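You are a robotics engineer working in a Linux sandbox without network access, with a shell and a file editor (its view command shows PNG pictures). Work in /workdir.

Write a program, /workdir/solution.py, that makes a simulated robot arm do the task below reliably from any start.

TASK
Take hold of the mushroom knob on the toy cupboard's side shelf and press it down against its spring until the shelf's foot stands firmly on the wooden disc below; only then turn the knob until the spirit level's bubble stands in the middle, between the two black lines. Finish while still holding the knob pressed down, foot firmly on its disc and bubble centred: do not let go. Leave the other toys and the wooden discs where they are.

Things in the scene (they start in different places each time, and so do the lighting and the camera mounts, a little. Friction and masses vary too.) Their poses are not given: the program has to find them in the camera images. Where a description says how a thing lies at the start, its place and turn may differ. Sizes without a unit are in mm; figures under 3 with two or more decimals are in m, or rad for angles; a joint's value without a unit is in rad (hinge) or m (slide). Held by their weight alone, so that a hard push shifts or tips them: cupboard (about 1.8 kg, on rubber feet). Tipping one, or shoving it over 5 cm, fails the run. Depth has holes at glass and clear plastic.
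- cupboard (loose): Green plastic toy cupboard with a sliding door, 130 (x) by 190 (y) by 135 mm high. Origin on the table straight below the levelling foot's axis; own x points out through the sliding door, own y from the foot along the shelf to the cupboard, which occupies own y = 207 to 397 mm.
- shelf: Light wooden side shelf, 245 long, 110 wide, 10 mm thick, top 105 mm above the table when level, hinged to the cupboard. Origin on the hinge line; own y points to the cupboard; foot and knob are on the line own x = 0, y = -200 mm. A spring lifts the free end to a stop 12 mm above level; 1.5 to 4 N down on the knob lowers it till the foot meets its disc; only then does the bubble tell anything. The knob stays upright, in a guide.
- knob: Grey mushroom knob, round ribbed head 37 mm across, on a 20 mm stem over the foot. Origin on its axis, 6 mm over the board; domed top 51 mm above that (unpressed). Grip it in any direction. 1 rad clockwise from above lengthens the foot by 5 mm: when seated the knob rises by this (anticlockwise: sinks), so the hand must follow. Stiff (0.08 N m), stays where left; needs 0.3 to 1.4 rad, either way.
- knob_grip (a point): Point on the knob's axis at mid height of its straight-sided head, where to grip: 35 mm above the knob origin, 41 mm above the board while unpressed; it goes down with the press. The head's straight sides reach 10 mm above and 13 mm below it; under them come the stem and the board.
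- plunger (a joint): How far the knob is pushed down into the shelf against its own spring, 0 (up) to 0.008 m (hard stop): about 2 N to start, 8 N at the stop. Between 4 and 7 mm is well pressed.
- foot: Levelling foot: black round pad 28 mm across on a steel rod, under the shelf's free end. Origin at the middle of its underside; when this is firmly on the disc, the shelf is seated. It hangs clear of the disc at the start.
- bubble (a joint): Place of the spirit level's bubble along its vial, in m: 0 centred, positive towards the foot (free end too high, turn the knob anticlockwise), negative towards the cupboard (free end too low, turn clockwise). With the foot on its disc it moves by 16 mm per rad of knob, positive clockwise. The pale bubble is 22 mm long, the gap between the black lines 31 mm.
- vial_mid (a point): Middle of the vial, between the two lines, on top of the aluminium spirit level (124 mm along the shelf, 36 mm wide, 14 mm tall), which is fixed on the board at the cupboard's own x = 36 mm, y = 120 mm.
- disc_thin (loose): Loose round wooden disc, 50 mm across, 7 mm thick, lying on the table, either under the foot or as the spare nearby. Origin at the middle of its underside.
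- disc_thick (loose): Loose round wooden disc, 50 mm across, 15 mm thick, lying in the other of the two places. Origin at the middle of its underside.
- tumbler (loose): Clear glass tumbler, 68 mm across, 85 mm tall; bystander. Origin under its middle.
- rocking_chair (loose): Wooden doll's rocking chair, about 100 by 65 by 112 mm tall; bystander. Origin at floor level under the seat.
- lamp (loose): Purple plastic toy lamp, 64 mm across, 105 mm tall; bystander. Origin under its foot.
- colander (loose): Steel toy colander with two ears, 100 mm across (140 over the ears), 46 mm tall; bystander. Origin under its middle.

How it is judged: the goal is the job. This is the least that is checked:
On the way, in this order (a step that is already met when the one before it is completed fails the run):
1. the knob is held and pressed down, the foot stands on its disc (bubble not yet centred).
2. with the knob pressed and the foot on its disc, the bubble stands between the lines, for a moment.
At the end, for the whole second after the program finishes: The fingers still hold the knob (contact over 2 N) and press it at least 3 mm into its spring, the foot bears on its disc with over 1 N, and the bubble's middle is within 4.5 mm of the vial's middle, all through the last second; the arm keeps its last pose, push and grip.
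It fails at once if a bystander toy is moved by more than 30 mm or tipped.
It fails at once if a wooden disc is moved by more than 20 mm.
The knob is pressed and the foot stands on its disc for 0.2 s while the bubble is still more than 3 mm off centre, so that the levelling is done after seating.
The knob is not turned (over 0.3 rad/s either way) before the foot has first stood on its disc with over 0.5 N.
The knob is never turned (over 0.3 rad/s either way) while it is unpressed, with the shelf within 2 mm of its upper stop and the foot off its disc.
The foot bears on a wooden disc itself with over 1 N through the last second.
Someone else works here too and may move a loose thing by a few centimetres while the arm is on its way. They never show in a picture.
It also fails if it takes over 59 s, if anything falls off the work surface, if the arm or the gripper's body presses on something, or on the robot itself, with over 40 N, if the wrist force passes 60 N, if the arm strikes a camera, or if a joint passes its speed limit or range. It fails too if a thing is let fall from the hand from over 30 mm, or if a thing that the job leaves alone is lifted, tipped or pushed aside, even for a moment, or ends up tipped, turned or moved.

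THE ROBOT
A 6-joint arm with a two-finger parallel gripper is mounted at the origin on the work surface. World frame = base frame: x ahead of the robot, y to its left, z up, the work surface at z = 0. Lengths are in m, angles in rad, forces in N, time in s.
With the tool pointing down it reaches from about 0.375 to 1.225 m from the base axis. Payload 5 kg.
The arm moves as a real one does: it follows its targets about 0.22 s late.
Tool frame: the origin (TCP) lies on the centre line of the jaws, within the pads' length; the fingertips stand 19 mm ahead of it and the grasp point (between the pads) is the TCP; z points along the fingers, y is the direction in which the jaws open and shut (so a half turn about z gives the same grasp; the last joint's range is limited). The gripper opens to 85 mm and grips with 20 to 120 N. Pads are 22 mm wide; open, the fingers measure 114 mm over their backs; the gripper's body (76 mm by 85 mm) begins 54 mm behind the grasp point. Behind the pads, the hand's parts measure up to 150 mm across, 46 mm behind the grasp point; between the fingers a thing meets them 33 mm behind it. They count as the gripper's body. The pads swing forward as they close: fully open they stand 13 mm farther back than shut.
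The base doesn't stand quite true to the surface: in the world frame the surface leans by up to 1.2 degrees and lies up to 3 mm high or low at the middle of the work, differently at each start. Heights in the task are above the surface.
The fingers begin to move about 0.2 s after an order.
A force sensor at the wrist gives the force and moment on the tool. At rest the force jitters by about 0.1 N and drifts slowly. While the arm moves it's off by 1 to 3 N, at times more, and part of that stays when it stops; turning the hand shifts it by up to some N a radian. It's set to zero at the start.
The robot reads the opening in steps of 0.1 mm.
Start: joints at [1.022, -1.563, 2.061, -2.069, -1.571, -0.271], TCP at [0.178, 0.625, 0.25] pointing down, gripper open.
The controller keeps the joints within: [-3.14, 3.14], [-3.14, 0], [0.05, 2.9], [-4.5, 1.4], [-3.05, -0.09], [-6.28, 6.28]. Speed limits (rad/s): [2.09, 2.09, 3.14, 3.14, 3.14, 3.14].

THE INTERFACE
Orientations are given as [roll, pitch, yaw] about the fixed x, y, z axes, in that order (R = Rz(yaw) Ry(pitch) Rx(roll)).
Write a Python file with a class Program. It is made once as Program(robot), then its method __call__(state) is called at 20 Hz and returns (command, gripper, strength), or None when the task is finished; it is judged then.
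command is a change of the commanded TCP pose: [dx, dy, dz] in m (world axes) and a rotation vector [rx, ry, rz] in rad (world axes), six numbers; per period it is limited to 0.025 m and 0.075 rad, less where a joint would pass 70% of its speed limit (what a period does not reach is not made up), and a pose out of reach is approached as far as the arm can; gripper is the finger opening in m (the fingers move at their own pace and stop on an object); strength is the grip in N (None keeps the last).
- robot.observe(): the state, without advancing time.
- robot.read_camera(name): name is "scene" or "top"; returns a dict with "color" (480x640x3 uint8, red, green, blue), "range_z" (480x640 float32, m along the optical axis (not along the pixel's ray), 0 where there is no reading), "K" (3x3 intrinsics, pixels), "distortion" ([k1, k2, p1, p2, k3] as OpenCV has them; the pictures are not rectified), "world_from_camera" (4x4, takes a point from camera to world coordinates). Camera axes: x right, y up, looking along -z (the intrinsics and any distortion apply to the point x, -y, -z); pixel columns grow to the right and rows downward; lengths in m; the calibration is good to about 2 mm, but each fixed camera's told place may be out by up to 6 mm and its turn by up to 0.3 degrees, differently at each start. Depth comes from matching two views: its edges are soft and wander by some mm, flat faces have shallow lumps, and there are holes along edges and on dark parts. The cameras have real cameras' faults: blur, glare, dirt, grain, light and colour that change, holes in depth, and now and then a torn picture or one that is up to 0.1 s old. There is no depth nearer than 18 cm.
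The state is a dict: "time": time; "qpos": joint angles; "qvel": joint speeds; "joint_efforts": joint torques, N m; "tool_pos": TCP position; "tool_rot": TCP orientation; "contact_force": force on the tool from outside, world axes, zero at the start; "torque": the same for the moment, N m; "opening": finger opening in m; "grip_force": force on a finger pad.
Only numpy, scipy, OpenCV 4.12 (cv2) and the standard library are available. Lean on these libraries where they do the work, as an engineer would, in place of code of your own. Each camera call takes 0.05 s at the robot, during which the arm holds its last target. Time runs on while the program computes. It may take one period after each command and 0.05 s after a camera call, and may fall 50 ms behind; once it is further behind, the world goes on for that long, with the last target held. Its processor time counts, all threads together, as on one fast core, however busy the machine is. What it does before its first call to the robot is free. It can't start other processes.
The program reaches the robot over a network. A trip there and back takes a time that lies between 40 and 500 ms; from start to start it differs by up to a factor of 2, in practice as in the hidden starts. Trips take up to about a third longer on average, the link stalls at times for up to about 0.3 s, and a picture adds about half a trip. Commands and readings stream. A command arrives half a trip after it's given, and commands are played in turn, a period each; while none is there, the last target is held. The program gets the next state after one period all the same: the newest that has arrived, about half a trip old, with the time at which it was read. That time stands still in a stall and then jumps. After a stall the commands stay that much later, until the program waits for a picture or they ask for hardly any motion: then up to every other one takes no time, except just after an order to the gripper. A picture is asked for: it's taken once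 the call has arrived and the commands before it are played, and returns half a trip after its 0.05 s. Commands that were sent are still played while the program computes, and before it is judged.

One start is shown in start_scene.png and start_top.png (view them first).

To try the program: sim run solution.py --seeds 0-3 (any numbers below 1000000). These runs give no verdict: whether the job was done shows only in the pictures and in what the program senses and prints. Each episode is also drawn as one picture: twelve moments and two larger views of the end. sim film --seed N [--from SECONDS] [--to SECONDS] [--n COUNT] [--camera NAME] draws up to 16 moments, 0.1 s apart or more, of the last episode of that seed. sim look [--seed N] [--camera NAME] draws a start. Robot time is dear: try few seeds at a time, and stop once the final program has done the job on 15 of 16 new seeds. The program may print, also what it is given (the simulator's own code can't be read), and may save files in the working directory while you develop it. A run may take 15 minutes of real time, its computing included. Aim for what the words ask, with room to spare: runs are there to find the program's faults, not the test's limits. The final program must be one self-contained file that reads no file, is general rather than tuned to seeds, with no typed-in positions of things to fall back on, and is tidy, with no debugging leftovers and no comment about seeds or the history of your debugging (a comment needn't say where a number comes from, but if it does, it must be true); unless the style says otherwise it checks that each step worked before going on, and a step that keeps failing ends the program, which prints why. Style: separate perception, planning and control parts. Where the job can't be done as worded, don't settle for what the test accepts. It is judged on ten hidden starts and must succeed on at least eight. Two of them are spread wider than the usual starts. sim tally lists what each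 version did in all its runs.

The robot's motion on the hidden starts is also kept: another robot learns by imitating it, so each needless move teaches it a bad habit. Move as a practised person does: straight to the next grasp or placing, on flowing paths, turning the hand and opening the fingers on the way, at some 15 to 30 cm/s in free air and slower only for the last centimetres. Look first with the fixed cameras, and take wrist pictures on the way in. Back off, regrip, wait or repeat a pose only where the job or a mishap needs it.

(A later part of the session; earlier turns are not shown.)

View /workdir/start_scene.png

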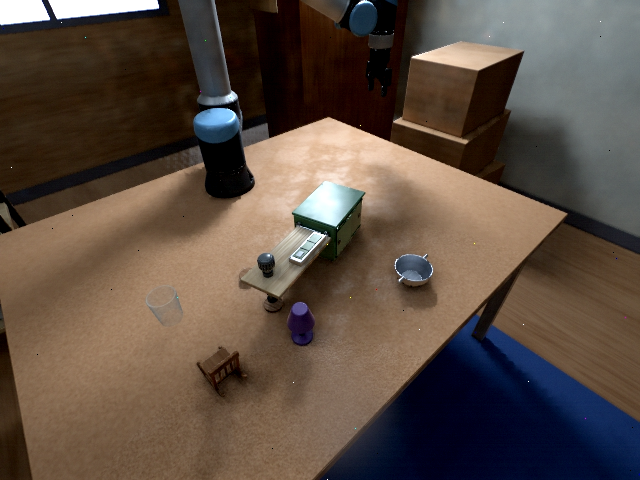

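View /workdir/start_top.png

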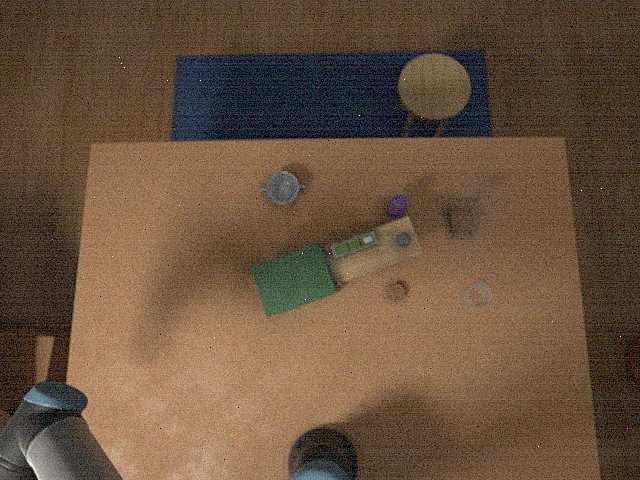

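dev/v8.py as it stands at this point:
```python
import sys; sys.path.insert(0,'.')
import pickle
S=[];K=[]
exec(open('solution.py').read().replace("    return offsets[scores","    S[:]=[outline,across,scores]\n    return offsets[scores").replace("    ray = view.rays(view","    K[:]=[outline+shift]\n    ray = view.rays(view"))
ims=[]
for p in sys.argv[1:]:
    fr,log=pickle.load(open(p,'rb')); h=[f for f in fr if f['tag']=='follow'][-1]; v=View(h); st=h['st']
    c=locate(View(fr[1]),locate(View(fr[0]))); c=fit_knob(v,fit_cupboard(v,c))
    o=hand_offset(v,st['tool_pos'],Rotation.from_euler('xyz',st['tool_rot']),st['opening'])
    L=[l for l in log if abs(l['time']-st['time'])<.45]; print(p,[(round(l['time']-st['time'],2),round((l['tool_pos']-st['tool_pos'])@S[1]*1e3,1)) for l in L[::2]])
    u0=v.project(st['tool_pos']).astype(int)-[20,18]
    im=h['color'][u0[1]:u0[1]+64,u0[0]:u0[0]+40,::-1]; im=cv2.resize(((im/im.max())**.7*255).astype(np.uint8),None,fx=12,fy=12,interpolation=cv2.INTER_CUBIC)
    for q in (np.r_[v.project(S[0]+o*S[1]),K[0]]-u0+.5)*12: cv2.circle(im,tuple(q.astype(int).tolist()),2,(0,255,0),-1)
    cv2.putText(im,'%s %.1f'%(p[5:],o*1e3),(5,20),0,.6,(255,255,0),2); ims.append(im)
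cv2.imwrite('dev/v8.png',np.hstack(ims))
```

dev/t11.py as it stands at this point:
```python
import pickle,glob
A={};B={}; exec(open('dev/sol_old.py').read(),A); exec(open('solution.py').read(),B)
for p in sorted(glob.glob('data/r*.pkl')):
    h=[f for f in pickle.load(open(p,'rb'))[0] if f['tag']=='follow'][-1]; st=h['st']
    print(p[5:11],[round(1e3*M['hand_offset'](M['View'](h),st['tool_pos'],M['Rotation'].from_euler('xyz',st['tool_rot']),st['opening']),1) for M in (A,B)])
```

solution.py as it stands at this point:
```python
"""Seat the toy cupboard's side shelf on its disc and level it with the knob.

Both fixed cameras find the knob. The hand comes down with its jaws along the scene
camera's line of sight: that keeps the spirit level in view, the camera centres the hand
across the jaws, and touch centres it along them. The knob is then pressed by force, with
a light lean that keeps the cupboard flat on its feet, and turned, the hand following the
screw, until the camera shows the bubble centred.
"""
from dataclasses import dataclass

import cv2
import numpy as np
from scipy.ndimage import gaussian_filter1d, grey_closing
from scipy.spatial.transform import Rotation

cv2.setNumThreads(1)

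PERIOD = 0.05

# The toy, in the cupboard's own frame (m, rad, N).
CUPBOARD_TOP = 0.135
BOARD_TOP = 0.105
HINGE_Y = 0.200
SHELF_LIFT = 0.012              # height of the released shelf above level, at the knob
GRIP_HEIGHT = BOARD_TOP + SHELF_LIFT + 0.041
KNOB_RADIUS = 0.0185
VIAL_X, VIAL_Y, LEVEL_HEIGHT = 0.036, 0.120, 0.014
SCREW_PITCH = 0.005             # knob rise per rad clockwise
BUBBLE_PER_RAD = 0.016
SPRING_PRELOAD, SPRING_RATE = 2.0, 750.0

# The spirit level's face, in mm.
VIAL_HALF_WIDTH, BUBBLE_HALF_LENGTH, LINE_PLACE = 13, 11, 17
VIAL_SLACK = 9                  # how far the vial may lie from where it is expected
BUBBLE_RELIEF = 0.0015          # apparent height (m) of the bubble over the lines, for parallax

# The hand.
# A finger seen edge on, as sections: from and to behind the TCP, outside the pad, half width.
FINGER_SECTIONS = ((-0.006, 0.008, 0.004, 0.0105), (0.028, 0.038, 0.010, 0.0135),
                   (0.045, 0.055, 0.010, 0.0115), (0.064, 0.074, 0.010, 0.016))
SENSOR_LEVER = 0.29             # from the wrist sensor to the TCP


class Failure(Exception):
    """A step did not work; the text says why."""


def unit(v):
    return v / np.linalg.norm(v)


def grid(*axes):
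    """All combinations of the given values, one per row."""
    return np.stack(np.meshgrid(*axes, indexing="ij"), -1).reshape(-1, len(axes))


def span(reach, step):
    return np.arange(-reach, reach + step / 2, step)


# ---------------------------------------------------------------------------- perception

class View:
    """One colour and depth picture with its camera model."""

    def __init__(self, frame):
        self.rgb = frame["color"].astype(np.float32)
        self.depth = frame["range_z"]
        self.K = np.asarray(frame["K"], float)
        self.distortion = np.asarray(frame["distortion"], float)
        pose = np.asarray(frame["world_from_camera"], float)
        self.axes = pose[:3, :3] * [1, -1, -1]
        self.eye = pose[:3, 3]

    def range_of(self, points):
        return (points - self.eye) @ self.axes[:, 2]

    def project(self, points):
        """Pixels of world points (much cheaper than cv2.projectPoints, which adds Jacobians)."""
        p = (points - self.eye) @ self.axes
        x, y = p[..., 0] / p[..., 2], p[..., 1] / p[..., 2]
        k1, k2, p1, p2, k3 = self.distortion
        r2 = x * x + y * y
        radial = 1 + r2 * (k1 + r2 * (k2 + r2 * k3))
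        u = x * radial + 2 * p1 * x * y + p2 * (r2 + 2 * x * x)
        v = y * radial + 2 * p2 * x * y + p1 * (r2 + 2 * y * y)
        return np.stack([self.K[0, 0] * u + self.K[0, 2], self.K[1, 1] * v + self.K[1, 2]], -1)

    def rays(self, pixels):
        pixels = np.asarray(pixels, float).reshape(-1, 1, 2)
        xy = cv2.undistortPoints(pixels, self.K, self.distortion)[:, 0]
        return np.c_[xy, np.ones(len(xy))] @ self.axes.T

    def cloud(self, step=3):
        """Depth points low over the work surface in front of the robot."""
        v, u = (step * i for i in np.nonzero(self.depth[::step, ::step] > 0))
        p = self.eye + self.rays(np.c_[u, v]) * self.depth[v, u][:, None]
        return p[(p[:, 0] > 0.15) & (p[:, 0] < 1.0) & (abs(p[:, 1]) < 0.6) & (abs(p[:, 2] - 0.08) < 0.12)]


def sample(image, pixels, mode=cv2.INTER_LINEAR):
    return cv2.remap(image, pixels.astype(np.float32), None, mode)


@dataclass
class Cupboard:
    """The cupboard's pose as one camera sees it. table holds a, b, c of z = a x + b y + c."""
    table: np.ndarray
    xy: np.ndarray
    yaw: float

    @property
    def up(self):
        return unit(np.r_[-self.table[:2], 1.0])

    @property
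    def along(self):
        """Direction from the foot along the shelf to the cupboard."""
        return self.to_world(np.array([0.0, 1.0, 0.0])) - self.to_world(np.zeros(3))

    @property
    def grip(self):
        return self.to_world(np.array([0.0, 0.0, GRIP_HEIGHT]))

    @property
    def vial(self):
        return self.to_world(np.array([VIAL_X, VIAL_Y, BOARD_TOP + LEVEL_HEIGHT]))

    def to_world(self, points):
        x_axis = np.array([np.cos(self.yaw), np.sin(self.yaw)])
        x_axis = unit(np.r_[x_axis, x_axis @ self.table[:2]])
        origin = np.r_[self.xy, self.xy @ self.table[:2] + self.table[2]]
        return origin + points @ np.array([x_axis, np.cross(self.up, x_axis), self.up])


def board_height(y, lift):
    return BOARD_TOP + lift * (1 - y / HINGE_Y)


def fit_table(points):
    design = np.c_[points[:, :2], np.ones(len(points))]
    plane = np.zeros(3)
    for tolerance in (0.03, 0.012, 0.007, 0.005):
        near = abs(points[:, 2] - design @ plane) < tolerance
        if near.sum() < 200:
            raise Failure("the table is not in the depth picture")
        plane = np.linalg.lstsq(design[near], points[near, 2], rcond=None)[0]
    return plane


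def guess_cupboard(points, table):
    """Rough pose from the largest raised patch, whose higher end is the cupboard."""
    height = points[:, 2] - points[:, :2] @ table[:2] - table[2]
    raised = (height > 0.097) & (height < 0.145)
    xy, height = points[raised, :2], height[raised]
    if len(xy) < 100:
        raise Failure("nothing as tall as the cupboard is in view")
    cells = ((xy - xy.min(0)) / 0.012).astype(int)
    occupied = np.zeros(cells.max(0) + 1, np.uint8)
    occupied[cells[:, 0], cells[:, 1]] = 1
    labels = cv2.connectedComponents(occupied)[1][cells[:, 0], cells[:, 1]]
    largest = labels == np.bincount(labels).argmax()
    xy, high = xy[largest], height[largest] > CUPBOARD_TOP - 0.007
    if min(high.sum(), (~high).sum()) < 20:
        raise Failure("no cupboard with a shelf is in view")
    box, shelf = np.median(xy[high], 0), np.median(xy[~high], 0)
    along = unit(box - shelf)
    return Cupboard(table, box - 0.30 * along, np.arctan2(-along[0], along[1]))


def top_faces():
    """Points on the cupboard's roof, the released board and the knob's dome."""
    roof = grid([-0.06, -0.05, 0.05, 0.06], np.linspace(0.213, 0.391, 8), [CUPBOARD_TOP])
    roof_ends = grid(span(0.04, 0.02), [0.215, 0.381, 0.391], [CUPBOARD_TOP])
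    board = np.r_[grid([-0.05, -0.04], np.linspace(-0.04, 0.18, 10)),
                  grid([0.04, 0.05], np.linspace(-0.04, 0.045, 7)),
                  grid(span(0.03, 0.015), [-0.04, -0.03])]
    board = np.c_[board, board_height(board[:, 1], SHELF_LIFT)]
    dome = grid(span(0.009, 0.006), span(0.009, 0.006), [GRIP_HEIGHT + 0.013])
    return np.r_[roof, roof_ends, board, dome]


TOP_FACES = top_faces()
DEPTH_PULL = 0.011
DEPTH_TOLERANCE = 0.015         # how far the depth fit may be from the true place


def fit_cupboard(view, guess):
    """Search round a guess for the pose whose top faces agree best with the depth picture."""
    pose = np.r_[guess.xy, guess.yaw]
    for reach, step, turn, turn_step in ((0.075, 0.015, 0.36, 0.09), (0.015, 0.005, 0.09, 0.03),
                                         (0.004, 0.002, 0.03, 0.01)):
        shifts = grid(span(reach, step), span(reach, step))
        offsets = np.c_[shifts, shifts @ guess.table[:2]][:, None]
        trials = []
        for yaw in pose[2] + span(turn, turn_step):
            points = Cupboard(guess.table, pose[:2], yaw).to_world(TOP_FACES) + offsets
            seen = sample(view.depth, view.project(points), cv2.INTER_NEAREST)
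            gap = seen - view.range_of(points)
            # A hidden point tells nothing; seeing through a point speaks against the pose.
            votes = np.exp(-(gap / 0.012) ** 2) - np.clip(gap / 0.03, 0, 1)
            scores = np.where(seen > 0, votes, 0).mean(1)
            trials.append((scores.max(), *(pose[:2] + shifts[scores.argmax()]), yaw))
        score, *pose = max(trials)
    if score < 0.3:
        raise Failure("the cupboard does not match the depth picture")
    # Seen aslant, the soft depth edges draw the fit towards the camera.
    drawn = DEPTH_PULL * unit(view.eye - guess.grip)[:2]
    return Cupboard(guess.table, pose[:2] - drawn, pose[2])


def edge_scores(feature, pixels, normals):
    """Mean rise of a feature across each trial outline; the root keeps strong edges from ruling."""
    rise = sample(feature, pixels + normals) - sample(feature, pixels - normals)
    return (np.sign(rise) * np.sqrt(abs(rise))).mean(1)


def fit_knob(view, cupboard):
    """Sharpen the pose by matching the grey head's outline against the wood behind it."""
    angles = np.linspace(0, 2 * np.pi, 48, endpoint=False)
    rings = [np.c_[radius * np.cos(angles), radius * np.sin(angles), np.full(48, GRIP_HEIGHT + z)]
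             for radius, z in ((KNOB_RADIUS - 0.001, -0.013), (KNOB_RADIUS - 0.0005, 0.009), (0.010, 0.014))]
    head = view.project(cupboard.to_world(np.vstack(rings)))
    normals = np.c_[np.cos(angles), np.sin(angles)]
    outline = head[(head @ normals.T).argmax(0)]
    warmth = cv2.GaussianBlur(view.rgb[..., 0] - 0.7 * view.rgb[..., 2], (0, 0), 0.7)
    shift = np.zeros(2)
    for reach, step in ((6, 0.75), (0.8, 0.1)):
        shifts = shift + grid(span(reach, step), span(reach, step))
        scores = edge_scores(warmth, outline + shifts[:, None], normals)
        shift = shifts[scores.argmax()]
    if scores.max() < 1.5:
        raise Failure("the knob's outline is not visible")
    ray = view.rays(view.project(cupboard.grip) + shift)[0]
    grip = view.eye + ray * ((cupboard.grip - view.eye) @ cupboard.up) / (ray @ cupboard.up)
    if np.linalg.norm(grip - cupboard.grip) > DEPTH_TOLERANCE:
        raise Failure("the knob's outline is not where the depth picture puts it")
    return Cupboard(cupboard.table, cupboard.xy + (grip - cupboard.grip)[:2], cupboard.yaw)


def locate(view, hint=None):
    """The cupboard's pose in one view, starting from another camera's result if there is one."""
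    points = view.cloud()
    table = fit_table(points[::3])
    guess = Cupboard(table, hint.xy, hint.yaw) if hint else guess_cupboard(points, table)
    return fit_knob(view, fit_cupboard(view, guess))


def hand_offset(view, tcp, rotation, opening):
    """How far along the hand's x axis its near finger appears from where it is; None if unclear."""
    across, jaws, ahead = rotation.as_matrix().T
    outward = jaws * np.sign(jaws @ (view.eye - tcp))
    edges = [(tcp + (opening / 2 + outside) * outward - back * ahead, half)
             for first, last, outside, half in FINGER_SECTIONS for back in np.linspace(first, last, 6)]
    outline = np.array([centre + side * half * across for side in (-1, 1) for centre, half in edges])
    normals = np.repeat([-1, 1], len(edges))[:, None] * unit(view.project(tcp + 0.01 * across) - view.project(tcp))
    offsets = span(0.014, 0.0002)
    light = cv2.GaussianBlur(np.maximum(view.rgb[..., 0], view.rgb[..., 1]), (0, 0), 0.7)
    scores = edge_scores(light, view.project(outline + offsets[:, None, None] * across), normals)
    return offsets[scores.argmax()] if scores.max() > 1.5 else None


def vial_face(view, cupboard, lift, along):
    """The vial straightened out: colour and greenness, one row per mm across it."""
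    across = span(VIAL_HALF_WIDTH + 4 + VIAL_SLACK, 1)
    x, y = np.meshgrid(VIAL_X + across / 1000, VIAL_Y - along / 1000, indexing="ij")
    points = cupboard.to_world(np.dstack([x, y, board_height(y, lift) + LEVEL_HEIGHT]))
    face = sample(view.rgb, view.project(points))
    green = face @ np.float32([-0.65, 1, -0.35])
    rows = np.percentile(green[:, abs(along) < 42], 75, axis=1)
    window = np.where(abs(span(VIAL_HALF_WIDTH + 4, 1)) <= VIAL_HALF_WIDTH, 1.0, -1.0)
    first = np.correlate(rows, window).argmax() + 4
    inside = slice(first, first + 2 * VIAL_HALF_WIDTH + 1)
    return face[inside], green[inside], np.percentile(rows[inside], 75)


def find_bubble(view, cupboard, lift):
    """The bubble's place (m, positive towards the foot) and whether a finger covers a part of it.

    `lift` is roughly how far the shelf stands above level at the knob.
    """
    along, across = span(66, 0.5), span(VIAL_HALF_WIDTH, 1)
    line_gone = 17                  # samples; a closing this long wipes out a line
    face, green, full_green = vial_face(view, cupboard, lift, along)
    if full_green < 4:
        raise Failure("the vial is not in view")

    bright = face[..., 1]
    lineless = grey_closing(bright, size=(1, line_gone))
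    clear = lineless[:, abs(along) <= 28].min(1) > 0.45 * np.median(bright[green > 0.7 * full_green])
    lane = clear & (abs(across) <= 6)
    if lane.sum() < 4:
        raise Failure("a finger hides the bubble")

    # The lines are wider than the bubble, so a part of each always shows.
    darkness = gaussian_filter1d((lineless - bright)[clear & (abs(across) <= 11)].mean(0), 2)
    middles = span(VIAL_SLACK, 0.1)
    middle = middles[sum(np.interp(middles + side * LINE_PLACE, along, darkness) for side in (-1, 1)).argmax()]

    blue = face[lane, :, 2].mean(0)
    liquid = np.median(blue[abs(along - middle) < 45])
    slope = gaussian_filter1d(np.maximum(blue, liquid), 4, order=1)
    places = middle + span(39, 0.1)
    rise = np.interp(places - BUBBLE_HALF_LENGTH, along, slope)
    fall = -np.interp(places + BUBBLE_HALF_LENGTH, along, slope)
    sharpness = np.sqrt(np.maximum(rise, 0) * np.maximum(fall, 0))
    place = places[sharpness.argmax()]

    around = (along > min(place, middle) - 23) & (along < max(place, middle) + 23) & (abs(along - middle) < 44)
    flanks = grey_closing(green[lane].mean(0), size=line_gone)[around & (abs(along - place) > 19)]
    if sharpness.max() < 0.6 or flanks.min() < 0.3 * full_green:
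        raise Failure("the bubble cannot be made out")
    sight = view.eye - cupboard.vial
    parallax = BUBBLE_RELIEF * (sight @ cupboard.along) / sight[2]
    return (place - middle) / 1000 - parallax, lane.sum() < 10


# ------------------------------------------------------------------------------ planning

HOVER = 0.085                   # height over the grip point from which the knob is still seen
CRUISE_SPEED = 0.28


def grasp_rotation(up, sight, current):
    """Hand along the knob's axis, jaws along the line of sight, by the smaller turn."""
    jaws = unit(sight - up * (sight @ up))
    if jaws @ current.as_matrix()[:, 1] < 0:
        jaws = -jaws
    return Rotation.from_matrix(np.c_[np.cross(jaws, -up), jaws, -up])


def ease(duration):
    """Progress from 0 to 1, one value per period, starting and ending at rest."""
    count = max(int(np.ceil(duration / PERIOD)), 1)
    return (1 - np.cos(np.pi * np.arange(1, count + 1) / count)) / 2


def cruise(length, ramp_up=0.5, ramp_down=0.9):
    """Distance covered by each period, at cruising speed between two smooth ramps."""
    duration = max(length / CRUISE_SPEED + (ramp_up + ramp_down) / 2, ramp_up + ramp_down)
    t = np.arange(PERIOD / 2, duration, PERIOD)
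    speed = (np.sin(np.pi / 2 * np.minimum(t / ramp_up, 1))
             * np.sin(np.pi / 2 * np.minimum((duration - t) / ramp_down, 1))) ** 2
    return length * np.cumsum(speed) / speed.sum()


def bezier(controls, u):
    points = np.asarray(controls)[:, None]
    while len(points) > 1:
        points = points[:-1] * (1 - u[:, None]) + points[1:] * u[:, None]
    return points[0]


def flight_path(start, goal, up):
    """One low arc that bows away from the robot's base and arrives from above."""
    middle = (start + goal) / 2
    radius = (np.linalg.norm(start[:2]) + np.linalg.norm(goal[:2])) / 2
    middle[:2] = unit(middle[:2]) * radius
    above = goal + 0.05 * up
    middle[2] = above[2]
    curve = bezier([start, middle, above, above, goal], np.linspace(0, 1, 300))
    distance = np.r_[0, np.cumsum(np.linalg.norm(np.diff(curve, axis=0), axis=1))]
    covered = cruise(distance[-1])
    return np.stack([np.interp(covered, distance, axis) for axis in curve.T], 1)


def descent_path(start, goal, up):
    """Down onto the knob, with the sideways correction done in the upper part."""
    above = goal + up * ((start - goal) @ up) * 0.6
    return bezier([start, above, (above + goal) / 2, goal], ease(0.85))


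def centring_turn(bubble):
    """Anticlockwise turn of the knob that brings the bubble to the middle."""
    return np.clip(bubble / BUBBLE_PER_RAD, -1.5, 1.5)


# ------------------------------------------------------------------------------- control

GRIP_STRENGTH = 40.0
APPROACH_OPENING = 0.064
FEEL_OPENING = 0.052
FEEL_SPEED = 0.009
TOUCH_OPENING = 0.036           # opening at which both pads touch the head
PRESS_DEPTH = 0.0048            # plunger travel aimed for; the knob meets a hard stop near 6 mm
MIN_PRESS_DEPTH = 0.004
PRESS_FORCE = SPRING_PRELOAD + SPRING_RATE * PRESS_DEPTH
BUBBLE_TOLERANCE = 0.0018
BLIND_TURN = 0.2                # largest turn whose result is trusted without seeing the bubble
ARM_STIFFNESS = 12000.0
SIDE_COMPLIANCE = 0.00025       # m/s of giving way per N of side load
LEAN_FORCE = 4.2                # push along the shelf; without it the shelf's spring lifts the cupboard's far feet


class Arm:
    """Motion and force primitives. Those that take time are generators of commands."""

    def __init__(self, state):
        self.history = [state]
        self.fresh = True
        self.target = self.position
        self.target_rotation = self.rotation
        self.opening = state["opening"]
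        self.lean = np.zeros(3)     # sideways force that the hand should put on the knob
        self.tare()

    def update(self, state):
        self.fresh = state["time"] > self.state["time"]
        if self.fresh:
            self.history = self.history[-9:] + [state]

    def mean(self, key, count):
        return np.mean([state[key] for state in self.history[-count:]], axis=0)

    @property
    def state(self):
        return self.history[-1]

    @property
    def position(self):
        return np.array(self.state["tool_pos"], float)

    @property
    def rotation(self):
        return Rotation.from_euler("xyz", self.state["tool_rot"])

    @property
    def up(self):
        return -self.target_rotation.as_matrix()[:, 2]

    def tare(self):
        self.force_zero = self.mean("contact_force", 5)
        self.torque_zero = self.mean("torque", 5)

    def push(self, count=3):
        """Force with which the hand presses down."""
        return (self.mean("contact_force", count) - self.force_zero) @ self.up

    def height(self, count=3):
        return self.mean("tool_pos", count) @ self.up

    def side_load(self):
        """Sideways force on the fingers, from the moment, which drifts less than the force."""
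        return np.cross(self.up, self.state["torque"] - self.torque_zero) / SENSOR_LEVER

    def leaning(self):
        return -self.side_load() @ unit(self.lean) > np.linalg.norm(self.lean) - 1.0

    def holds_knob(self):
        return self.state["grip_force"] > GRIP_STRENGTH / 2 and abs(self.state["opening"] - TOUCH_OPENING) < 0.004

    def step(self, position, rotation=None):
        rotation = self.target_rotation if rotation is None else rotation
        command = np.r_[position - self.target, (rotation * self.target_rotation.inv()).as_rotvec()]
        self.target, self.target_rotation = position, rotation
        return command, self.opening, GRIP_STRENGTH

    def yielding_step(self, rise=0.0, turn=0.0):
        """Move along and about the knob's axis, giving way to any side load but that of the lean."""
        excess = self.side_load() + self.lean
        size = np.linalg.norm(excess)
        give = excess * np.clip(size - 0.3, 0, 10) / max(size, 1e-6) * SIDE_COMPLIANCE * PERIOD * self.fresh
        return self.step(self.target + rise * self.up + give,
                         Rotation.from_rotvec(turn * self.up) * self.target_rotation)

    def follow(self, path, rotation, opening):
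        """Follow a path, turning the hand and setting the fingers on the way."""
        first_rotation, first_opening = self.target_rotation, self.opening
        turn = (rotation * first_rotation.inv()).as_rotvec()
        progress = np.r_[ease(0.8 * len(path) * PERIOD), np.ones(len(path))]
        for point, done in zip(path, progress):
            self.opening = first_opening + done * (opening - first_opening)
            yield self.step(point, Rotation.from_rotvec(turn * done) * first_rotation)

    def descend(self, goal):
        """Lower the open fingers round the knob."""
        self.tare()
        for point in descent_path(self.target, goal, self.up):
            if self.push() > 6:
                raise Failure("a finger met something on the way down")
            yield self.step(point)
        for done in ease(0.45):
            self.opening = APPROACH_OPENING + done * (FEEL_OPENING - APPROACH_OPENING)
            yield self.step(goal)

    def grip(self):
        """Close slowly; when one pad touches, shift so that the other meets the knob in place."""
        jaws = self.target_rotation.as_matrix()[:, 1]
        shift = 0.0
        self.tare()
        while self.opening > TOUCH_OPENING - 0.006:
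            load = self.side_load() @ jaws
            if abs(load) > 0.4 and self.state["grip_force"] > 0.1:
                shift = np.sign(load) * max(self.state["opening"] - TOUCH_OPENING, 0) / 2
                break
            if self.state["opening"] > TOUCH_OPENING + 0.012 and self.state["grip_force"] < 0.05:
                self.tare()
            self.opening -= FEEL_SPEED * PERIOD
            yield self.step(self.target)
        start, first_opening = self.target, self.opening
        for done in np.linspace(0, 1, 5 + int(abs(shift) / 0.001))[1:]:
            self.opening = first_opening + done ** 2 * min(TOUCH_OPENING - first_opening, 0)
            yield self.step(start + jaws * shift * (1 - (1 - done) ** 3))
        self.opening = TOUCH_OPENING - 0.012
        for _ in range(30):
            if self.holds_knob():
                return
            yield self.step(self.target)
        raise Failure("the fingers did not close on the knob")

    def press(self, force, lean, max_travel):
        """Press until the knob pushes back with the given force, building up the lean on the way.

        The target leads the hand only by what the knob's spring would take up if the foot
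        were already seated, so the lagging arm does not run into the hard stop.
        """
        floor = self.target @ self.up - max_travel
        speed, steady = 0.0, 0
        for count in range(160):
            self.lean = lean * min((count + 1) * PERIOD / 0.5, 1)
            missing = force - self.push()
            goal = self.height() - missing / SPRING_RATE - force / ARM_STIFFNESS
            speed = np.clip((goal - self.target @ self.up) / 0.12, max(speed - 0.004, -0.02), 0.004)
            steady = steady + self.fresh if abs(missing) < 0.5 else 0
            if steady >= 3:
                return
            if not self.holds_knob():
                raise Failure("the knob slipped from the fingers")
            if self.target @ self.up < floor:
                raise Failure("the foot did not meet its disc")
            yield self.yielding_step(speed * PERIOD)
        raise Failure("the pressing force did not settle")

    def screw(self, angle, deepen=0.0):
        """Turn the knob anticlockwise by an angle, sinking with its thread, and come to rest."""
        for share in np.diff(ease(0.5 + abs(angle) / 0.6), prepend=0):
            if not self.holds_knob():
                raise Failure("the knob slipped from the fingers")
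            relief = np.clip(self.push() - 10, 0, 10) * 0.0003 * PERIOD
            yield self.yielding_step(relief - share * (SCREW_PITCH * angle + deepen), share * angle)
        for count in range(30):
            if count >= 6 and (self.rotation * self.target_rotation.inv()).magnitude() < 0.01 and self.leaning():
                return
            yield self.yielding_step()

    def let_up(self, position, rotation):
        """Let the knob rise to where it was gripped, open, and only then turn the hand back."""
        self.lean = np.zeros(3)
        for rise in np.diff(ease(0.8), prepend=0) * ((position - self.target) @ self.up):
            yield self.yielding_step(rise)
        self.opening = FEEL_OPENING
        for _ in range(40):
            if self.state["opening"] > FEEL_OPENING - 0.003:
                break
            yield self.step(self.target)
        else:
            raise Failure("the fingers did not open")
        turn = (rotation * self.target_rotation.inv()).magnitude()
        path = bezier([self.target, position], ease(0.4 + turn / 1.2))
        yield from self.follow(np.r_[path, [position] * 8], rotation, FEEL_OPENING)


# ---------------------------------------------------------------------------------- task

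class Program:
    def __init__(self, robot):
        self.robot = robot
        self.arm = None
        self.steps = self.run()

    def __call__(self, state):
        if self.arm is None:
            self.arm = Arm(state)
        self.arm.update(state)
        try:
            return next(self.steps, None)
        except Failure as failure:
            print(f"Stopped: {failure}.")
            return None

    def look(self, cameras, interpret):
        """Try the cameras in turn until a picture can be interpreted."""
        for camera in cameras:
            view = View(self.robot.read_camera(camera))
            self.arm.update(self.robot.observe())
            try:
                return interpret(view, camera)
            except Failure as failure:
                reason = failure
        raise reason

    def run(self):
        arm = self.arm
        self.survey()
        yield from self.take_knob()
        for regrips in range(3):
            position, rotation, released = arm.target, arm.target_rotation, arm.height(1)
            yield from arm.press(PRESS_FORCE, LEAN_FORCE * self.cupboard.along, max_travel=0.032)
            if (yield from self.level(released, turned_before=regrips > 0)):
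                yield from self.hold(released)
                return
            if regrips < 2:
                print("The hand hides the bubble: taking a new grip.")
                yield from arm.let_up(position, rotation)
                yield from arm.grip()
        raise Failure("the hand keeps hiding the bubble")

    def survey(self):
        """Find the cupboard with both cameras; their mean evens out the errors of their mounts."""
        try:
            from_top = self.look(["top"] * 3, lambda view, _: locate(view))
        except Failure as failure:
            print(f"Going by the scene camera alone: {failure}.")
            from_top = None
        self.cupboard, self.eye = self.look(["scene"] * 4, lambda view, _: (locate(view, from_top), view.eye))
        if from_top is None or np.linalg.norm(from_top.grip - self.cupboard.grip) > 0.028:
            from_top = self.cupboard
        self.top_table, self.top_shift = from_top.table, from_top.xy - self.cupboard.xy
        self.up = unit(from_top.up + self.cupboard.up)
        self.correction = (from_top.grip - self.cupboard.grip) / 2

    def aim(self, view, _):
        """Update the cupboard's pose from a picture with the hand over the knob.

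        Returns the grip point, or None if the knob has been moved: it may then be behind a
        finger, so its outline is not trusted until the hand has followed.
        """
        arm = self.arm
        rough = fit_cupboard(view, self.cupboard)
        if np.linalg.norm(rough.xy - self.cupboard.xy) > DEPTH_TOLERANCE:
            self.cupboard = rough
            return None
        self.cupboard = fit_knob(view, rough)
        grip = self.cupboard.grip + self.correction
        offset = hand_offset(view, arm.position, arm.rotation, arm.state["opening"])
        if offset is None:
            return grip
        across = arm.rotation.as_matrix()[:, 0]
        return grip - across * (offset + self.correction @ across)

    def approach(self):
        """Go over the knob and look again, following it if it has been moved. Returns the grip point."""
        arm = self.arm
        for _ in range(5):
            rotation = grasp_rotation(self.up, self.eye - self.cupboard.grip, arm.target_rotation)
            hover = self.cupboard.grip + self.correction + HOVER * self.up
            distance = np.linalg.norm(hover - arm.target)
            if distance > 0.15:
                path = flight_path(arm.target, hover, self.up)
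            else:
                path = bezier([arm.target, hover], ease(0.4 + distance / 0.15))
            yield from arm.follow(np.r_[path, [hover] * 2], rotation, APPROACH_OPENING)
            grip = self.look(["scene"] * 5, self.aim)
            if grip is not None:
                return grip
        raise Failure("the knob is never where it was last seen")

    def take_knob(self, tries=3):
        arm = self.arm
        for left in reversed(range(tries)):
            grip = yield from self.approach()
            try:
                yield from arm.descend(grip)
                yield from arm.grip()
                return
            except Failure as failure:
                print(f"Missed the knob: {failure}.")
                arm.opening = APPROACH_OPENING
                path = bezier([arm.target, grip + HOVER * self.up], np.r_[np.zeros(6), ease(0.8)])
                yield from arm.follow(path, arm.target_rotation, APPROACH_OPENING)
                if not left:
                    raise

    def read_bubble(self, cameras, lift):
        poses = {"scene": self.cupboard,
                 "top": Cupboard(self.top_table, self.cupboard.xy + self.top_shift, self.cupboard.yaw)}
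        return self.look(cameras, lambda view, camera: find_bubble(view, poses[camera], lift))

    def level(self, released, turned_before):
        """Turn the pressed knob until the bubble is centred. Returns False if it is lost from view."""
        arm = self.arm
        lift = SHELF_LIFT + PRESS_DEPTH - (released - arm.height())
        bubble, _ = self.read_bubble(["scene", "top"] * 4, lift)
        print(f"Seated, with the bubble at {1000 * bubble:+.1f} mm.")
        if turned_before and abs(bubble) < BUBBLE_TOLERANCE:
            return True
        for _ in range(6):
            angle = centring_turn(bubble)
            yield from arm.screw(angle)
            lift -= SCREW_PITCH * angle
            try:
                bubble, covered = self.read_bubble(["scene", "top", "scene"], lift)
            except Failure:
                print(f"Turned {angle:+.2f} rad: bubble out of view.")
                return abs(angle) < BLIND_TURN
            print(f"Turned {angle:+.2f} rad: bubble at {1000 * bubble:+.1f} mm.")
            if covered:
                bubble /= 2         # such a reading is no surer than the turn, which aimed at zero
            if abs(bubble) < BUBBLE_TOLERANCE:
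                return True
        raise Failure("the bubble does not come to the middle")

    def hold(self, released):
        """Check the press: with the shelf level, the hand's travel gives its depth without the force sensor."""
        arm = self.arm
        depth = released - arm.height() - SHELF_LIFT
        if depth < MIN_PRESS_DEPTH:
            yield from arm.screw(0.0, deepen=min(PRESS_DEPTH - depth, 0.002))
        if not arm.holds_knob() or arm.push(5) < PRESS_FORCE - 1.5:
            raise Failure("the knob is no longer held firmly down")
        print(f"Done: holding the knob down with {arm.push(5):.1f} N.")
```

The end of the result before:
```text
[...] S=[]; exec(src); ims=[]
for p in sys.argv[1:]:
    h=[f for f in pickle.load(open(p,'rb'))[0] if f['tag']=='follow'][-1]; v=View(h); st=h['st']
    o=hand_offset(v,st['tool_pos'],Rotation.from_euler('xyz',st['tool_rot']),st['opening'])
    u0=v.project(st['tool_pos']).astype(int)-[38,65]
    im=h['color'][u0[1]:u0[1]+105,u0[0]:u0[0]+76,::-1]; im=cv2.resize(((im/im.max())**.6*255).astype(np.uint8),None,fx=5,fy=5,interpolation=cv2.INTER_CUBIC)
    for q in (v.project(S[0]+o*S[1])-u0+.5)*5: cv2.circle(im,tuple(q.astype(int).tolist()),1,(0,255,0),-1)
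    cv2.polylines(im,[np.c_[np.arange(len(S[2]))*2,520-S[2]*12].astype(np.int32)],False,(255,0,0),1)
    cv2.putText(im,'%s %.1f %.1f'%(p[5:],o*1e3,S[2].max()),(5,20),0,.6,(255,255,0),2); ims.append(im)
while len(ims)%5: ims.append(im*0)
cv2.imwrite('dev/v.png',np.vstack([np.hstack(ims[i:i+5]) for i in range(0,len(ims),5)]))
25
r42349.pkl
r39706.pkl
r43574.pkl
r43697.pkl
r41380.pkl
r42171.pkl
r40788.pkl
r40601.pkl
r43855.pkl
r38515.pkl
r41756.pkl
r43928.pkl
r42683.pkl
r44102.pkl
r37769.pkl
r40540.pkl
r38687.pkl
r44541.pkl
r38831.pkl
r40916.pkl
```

```bash
cd /workdir && cp solution.py dev/v_upright.py && cat solution.py dev/wrap.py > dev/w.py && sim run dev/w.py --seeds 1011,1014 2>&1 | tail -30
cat > dev/g1.py <<'E'
import sys,glob,pickle
exec(open('dev/v_upright.py').read())
for p in sorted(glob.glob('data/r*.pkl')):
    fr,log=pickle.load(open(p,'rb'))
    try:
        t=View(fr[0]); s=View([f for f in fr if f['name']=='scene'][0]); c=locate(t)
    except Exception as e: print(p,e); continue
    sg=unit((s.eye-c.grip)[:2]); right=np.array([-sg[1],sg[0]])
    print(p[5:11],'yaw %4.0f'%np.degrees(c.yaw),c.xy.round(3),'top',t.eye.round(2),'scene',s.eye.round(2),'vial right of knob %.0f'%((c.vial-c.grip)[:2]@right*1e3),'elev %.0f'%np.degrees(np.arcsin(unit(s.eye-c.vial)[2])), np.round(log[-1]['qpos'],2))
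E
python3 dev/g1.py
```

```text
seed 1011: ran (14.35 s)
  peaks (forces smoothed over 0.04 s; joint_speed as a share of its limit): {'wrist_N': 6.47, 'joint_speed': 0.23}
  printed:
    aim t=4.1 moved [0.  0.2 0. ] [ 2.3 -1.7 -3.9] corr [ 5.1  0.7 -3.9] yaw 27 [0.654 0.068 0.161]
    Stopped: the bubble cannot be made out.
    grip 2.2s side max 2.2 push -0.1..0.7 xy moved 0.1 | press 3.7s side max 4.3 push 0.6..5.7 xy moved 0.6 | 11 pics r39059.pkl
seed 1014: ran (13.95 s, 0.13 s of it while the program computed)
  peaks (forces smoothed over 0.04 s; joint_speed as a share of its limit): {'wrist_N': 6.59, 'joint_speed': 0.25}
  printed:
    aim t=3.9 moved [-1.   1.2 -0. ] [-3.4 -0.2  5.6] corr [-1.5  1.5  5.6] yaw 54 [0.545 0.109 0.149]
    Stopped: the vial is not in view.
    grip 2.1s side max 5.2 push -0.2..2.0 xy moved 3.0 | press 3.0s side max 4.0 push 1.5..5.4 xy moved 0.2 | 11 pics r41012.pkl
seed 1011 drawn, picture: /workdir/pics/film_66_1011.png
seed 1014 drawn, picture: /workdir/pics/film_66_1014.png
2 run
r37769 yaw   17 [ 0.648 -0.108] top [ 0.38 -0.02  1.27] scene [ 1.07 -0.47  0.68] vial right of knob 96 elev 41 [-0.45 -1.46  2.17 -2.3  -1.55 -2.26]
r38515 yaw   42 [0.59  0.055] top [ 0.39 -0.01  1.24] scene [ 1.07 -0.45  0.69] vial right of knob 38 elev 35 [-0.2  -1.53  2.26 -2.3  -1.59 -0.7 ]
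r38687 yaw   16 [ 0.621 -0.172] top [ 0.39 -0.03  1.24] scene [ 1.07 -0.46  0.67] vial right of knob 106 elev 43 [-0.54 -1.45  2.18 -2.33 -1.57 -2.43]
r38831 yaw  -35 [ 0.48  -0.138] top [ 0.39 -0.02  1.27] scene [ 1.07 -0.43  0.68] vial right of knob 113 elev 42 [-0.62 -1.69  2.42 -2.31 -1.57 -2.37]
r39059 yaw   25 [0.665 0.07 ] top [ 0.39 -0.05  1.26] scene [ 1.1  -0.47  0.69] vial right of knob 65 elev 35 [-0.17 -1.43  2.16 -2.31 -1.56 -0.87]
r39706 yaw    7 [ 0.452 -0.268] top [ 0.4  -0.06  1.25] scene [ 1.1  -0.44  0.66] vial right of knob 125 elev 39 [-0.87 -1.65  2.4  -2.32 -1.55 -1.28]
r40540 yaw   13 [0.521 0.061] top [ 0.41 -0.03  1.25] scene [ 1.1  -0.45  0.68] vial right of knob 100 elev 33 [-0.24 -1.66  2.38 -2.3  -1.57 -1.8 ]
r40601 yaw   29 [0.709 0.014] top [ 0.41 -0.04  1.27] scene [ 1.1  -0.45  0.67] vial right of knob 58 elev 37 [-0.22 -1.35  2.05 -2.27 -1.58 -1.08]
r40788 yaw   12 [ 0.439 -0.069] top [ 0.41 -0.02  1.27] scene [ 1.08 -0.44  0.68] vial right of knob 113 elev 35 [-0.55 -1.82  2.51 -2.26 -1.57 -0.91]
r40916 yaw   24 [ 0.623 -0.003] top [ 0.41 -0.05  1.24] scene [ 1.08 -0.46  0.69] vial right of knob 77 elev 37 [-0.3  -1.5   2.22 -2.28 -1.56 -1.88]
r41012 yaw   56 [0.544 0.11 ] top [ 0.41 -0.02  1.27] scene [ 1.07 -0.45  0.68] vial right of knob 8 elev 32 [-0.12 -1.59  2.35 -2.34 -1.58 -0.87]
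r41380 yaw  -24 [ 0.458 -0.167] top [0.41 0.   1.26] scene [ 1.07 -0.47  0.67] vial right of knob 121 elev 40 [-0.73 -1.72  2.45 -2.32 -1.57 -0.97]
r41756 yaw    7 [ 0.589 -0.071] top [ 0.42 -0.01  1.28] scene [ 1.09 -0.45  0.65] vial right of knob 110 elev 38 [-0.41 -1.51  2.25 -2.31 -1.58 -2.01]
r42171 yaw   29 [ 0.566 -0.002] top [ 0.42 -0.05  1.25] scene [ 1.1  -0.46  0.67] vial right of knob 76 elev 34 [-0.33 -1.59  2.31 -2.29 -1.56 -1.63]
r42349 yaw    6 [ 0.525 -0.095] top [ 0.42 -0.04  1.25] scene [ 1.08 -0.46  0.66] vial right of knob 116 elev 37 [-0.53 -1.64  2.38 -2.3  -1.56 -0.66]
r42683 yaw  -20 [ 0.429 -0.119] top [ 0.43 -0.01  1.26] scene [ 1.11 -0.43  0.66] vial right of knob 122 elev 37 [-0.65 -1.8   2.49 -2.25 -1.59 -1.17]
r43574 yaw   16 [ 0.557 -0.118] top [ 0.44 -0.02  1.27] scene [ 1.1  -0.46  0.65] vial right of knob 107 elev 36 [-0.52 -1.59  2.3  -2.27 -1.57 -2.41]
r43697 yaw   42 [ 0.538 -0.015] top [ 0.44 -0.06  1.24] scene [ 1.09 -0.44  0.64] vial right of knob 57 elev 32 [-0.34 -1.61  2.33 -2.27 -1.57 -0.14]
r43855 yaw   32 [0.493 0.002] top [ 0.44 -0.02  1.25] scene [ 1.1  -0.45  0.69] vial right of knob 77 elev 33 [-0.34 -1.7   2.42 -2.28 -1.58 -0.77]
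r43928 yaw   -8 [ 0.565 -0.06 ] top [ 0.44 -0.03  1.26] scene [ 1.1  -0.45  0.67] vial right of knob 123 elev 38 [-0.41 -1.57  2.31 -2.3  -1.57 -2.49]
r44102 yaw   21 [ 0.623 -0.002] top [ 0.44 -0.02  1.25] scene [ 1.1  -0.43  0.68] vial right of knob 85 elev 37 [-0.28 -1.47  2.21 -2.29 -1.58 -0.15]
r44541 yaw  -25 [ 0.455 -0.127] top [0.45 0.   1.26] scene [ 1.09 -0.46  0.69] vial right of knob 121 elev 39 [-0.66 -1.76  2.46 -2.26 -1.58 -1.37]
```

```bash
cd /workdir && cat > dev/v8.py <<'E'
import sys,pickle
exec(open('solution.py').read())
rows=[]
for p in sys.argv[1:]:
    fr,log=pickle.load(open(p,'rb')); k={'top':locate(View(fr[0]))}; k['scene']=locate(View(fr[1]),k['top'])
    ims=[]
    sel=[fr[1],fr[2],[f for f in fr if f['name']=='scene'][-1],[f for f in fr if f['name']=='top'][-1]]
    for f in sel:
        v=View(f); u=v.project(k[f['name']].vial).astype(int)-[45,45]
        ims.append(cv2.resize(f['color'][u[1]:u[1]+90,u[0]:u[0]+90,::-1],None,fx=4,fy=4,interpolation=cv2.INTER_CUBIC))
    rows.append(np.hstack(ims))
cv2.imwrite('dev/v.png',np.vstack(rows))
E
python3 dev/v8.py data/r39059.pkl data/r41012.pkl data/r38515.pkl
```

View /workdir/dev/v.png

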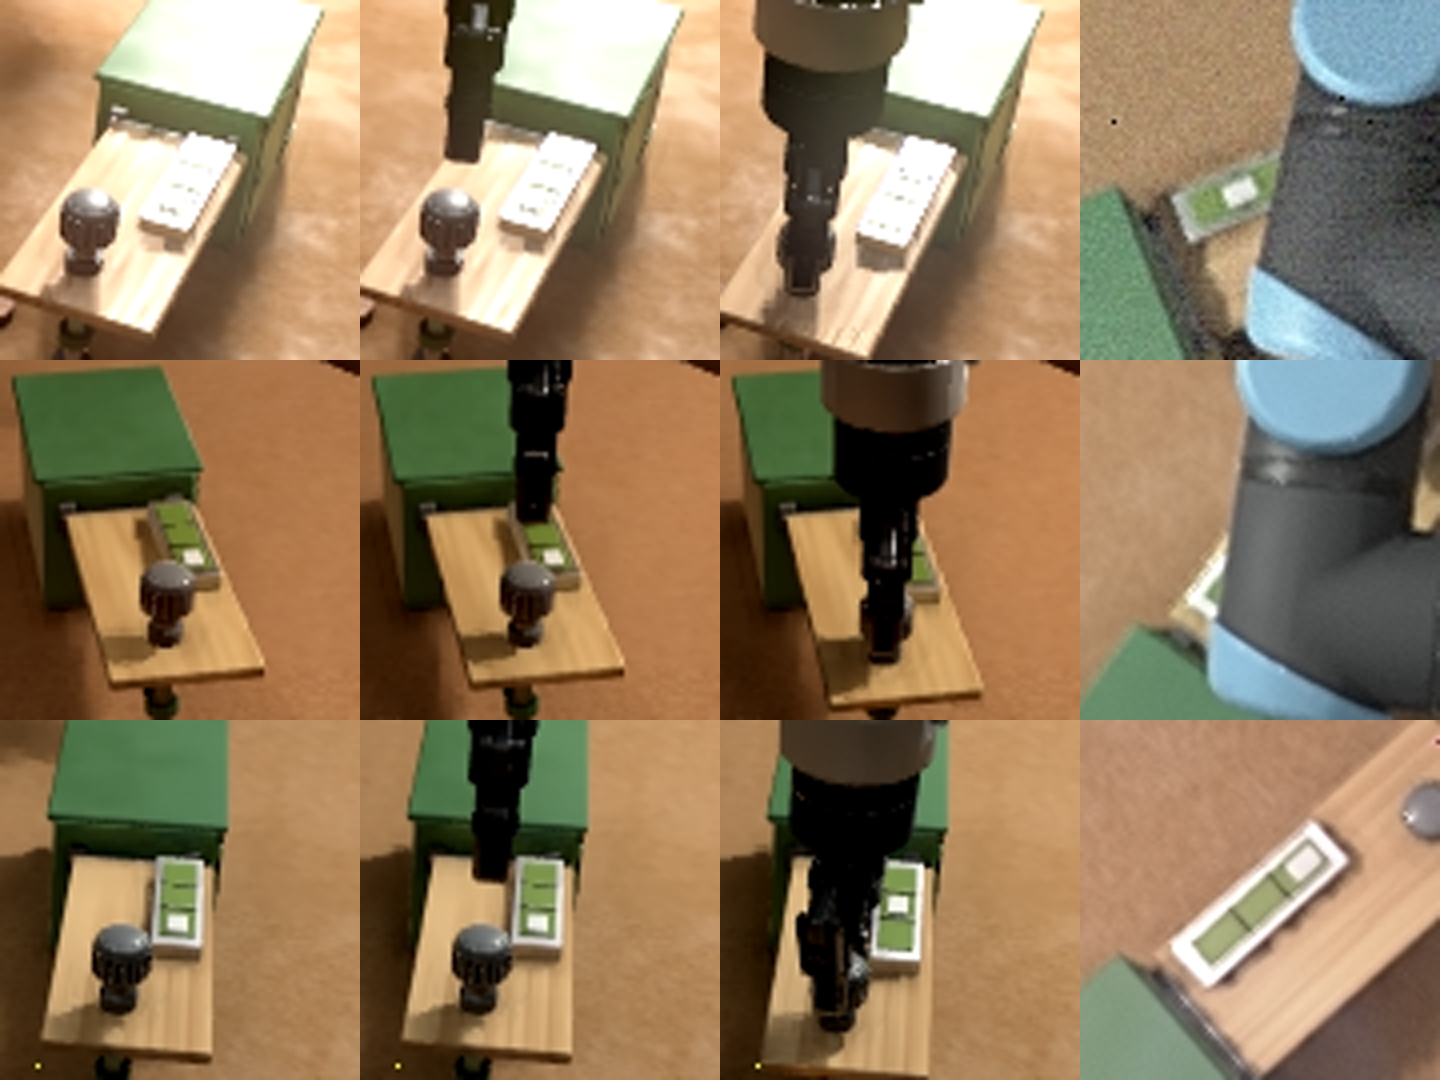

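```bash
cd /workdir && cat > dev/g2.py <<'E'
import sys,glob,pickle
D={}
exec(open('dev/v_upright.py').read().replace("    if full_green < 4","    D.update(g=full_green,G=np.median(face[8:19,60:200,1]),B=np.median(face[8:19,60:200,2]))\n    if full_green < 4"))
def rd(v,c,l):
    D.clear()
    try: b=find_bubble(v,c,l); r='%5.1f%s'%(b[0]*1e3,'c' if b[1] else ' ')
    except Failure as e: r=' FAIL '
    return r+' g%3.0f G%3.0f B%3.0f'%(D['g'],D['G'],D['B'])
for p in sorted(glob.glob('data/r*.pkl')):
    fr,log=pickle.load(open(p,'rb'))
    t=View(fr[0]); s=View([f for f in fr if f['name']=='scene'][0]); ct=locate(t); c=locate(s,ct)
    h=View([f for f in fr if f['tag']=='follow'][-1])
    sg=unit((s.eye-c.grip)[:2]); right=np.array([-sg[1],sg[0],0])
    sight=t.eye-ct.vial; g=ct.grip; cr=ct.vial+sight*(g[2]+.4-ct.vial[2])/sight[2]
    az=np.arctan2(g[1],g[0])-np.arcsin(.164/np.linalg.norm(g[:2])); n=np.array([-np.sin(az),np.cos(az),0])
    z0=[l for l in log if l['tag']=='press'][0]['tool_pos'][2]
    L=lambda f:.017-(z0-f['st']['tool_pos'][2])
    tp=[f for f in fr[1:] if f['name']=='top']; sp=[f for f in fr if f['tag']=='press' and f['name']=='scene']
    print(p[5:11],'yaw %3.0f right %3.0f gap %4.0f eff %.2f'%(np.degrees(c.yaw),(c.vial-c.grip)@right*1e3,(cr-g)@n*1e3,right@n),'| hover',rd(h,c,.012),'| pressed',rd(View(sp[0]),c,L(sp[0])),'| top0',rd(t,ct,.012),'| top',rd(View(tp[-1]),ct,L(tp[-1])) if tp else '')
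E
python3 dev/g2.py
```

```text
r37769 yaw  16 right  99 gap   59 eff 0.97 | hover  38.1  g 57 G210 B113 | pressed  14.6  g 55 G207 B114 | top0  37.6  g 24 G131 B 83 | top   0.9  g 24 G131 B 84
r38515 yaw  40 right  41 gap   21 eff 0.80 | hover  37.2  g 41 G151 B 82 | pressed  -4.8  g 41 G151 B 88 | top0  37.6  g 21 G168 B118 | top 
r38687 yaw  16 right 105 gap   67 eff 1.00 | hover  38.4  g 46 G163 B 78 | pressed  14.4  g 53 G204 B106 | top0  37.9  g 34 G147 B 92 | top   0.4  g 33 G143 B 88
r38831 yaw -35 right 113 gap   89 eff 0.99 | hover  38.1  g 35 G139 B 62 | pressed  10.6  g 35 G137 B 60 | top0  37.8  g 32 G250 B187 | top  -0.4  g 36 G244 B176
r39059 yaw  26 right  64 gap   13 eff 0.75 | hover  FAIL  g  2 G255 B255 | pressed  FAIL  g  0 G255 B255 | top0  38.6  g 41 G167 B102 | top  FAIL  g 26 G147 B100
r39706 yaw   6 right 125 gap   98 eff 0.84 | hover  39.0  g 34 G165 B 86 | pressed -14.5  g 30 G158 B 88 | top0  38.4  g 27 G140 B 87 | top  -0.6  g 24 G122 B 78
r40540 yaw  13 right  99 gap   33 eff 0.87 | hover  37.5  g 49 G234 B142 | pressed  12.0  g 49 G237 B148 | top0  37.2  g 25 G136 B 89 | top   2.7  g 18 G127 B 91
r40601 yaw  30 right  55 gap   26 eff 0.78 | hover  38.5  g 34 G147 B 78 | pressed  19.5  g 34 G149 B 81 | top0  37.5  g 25 G174 B115 | top  FAIL  g 23 G174 B113
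r40788 yaw  12 right 113 gap   79 eff 1.00 | hover  37.1  g 21 G151 B 92 | pressed -11.4  g 22 G142 B 84 | top0  37.6  g 26 G124 B 65 | top 
r40916 yaw  25 right  76 gap   31 eff 0.88 | hover  37.9  g 50 G223 B141 | pressed  15.4  g 50 G251 B162 | top0  37.6  g 22 G153 B111 | top  FAIL  g 21 G148 B118
r41012 yaw  54 right  12 gap   -2 eff 0.75 | hover  FAIL  g 33 G123 B 46 | pressed  FAIL  g 23 G 14 B 10 | top0  38.1  g 35 G150 B 95 | top  FAIL  g  2 G107 B106
r41380 yaw -23 right 121 gap  116 eff 0.97 | hover  38.4  g 27 G210 B155 | pressed -14.1  g 28 G205 B148 | top0  38.5  g 21 G124 B 64 | top 
r41756 yaw   6 right 111 gap   70 eff 0.97 | hover  38.0  g 48 G154 B 70 | pressed  11.5  g 44 G158 B 75 | top0  38.6  g 26 G126 B 80 | top 
r42171 yaw  28 right  78 gap   34 eff 0.92 | hover  37.6  g 57 G215 B110 | pressed   6.6  g 56 G225 B125 | top0  38.1  g 28 G156 B 97 | top 
r42349 yaw   7 right 115 gap   75 eff 1.00 | hover  38.5  g 48 G194 B 95 | pressed -14.0  g 47 G182 B 86 | top0  38.1  g 22 G111 B 64 | top  -0.9  g 22 G116 B 68
r42683 yaw -19 right 123 gap  108 eff 0.98 | hover  38.0  g 39 G238 B168 | pressed  -9.9  g 45 G210 B141 | top0  38.1  g 34 G148 B 88 | top 
r43574 yaw  15 right 108 gap   78 eff 1.00 | hover  37.7  g 32 G107 B 52 | pressed  14.7  g 31 G105 B 50 | top0  37.0  g 35 G190 B118 | top 
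r43697 yaw  40 right  58 gap   25 eff 0.94 | hover  37.8  g 27 G 93 B 39 | pressed -16.2  g 26 G 87 B 35 | top0  37.6  g 27 G117 B 71 | top  FAIL  g 25 G113 B 77
r43855 yaw  33 right  74 gap   48 eff 0.95 | hover  37.7  g 52 G172 B 79 | pressed  -8.8  g 51 G172 B 81 | top0  37.9  g 33 G146 B 89 | top 
r43928 yaw  -8 right 123 gap   71 eff 0.97 | hover  37.7  g 35 G131 B 78 | pressed  18.2  g 38 G136 B 82 | top0  37.6  g 29 G130 B 69 | top 
r44102 yaw  21 right  85 gap   44 eff 0.89 | hover  37.9  g 47 G218 B144 | pressed -12.6  g 48 G204 B132 | top0  38.6  g 30 G157 B 94 | top   2.6  g 27 G147 B 87
r44541 yaw -26 right 120 gap  114 eff 0.99 | hover  39.4  g 14 G 94 B 63 | pressed  -7.1  g 14 G 94 B 64 | top0  38.0  g 27 G144 B 84 | top   1.0  g 26 G142 B 82
```

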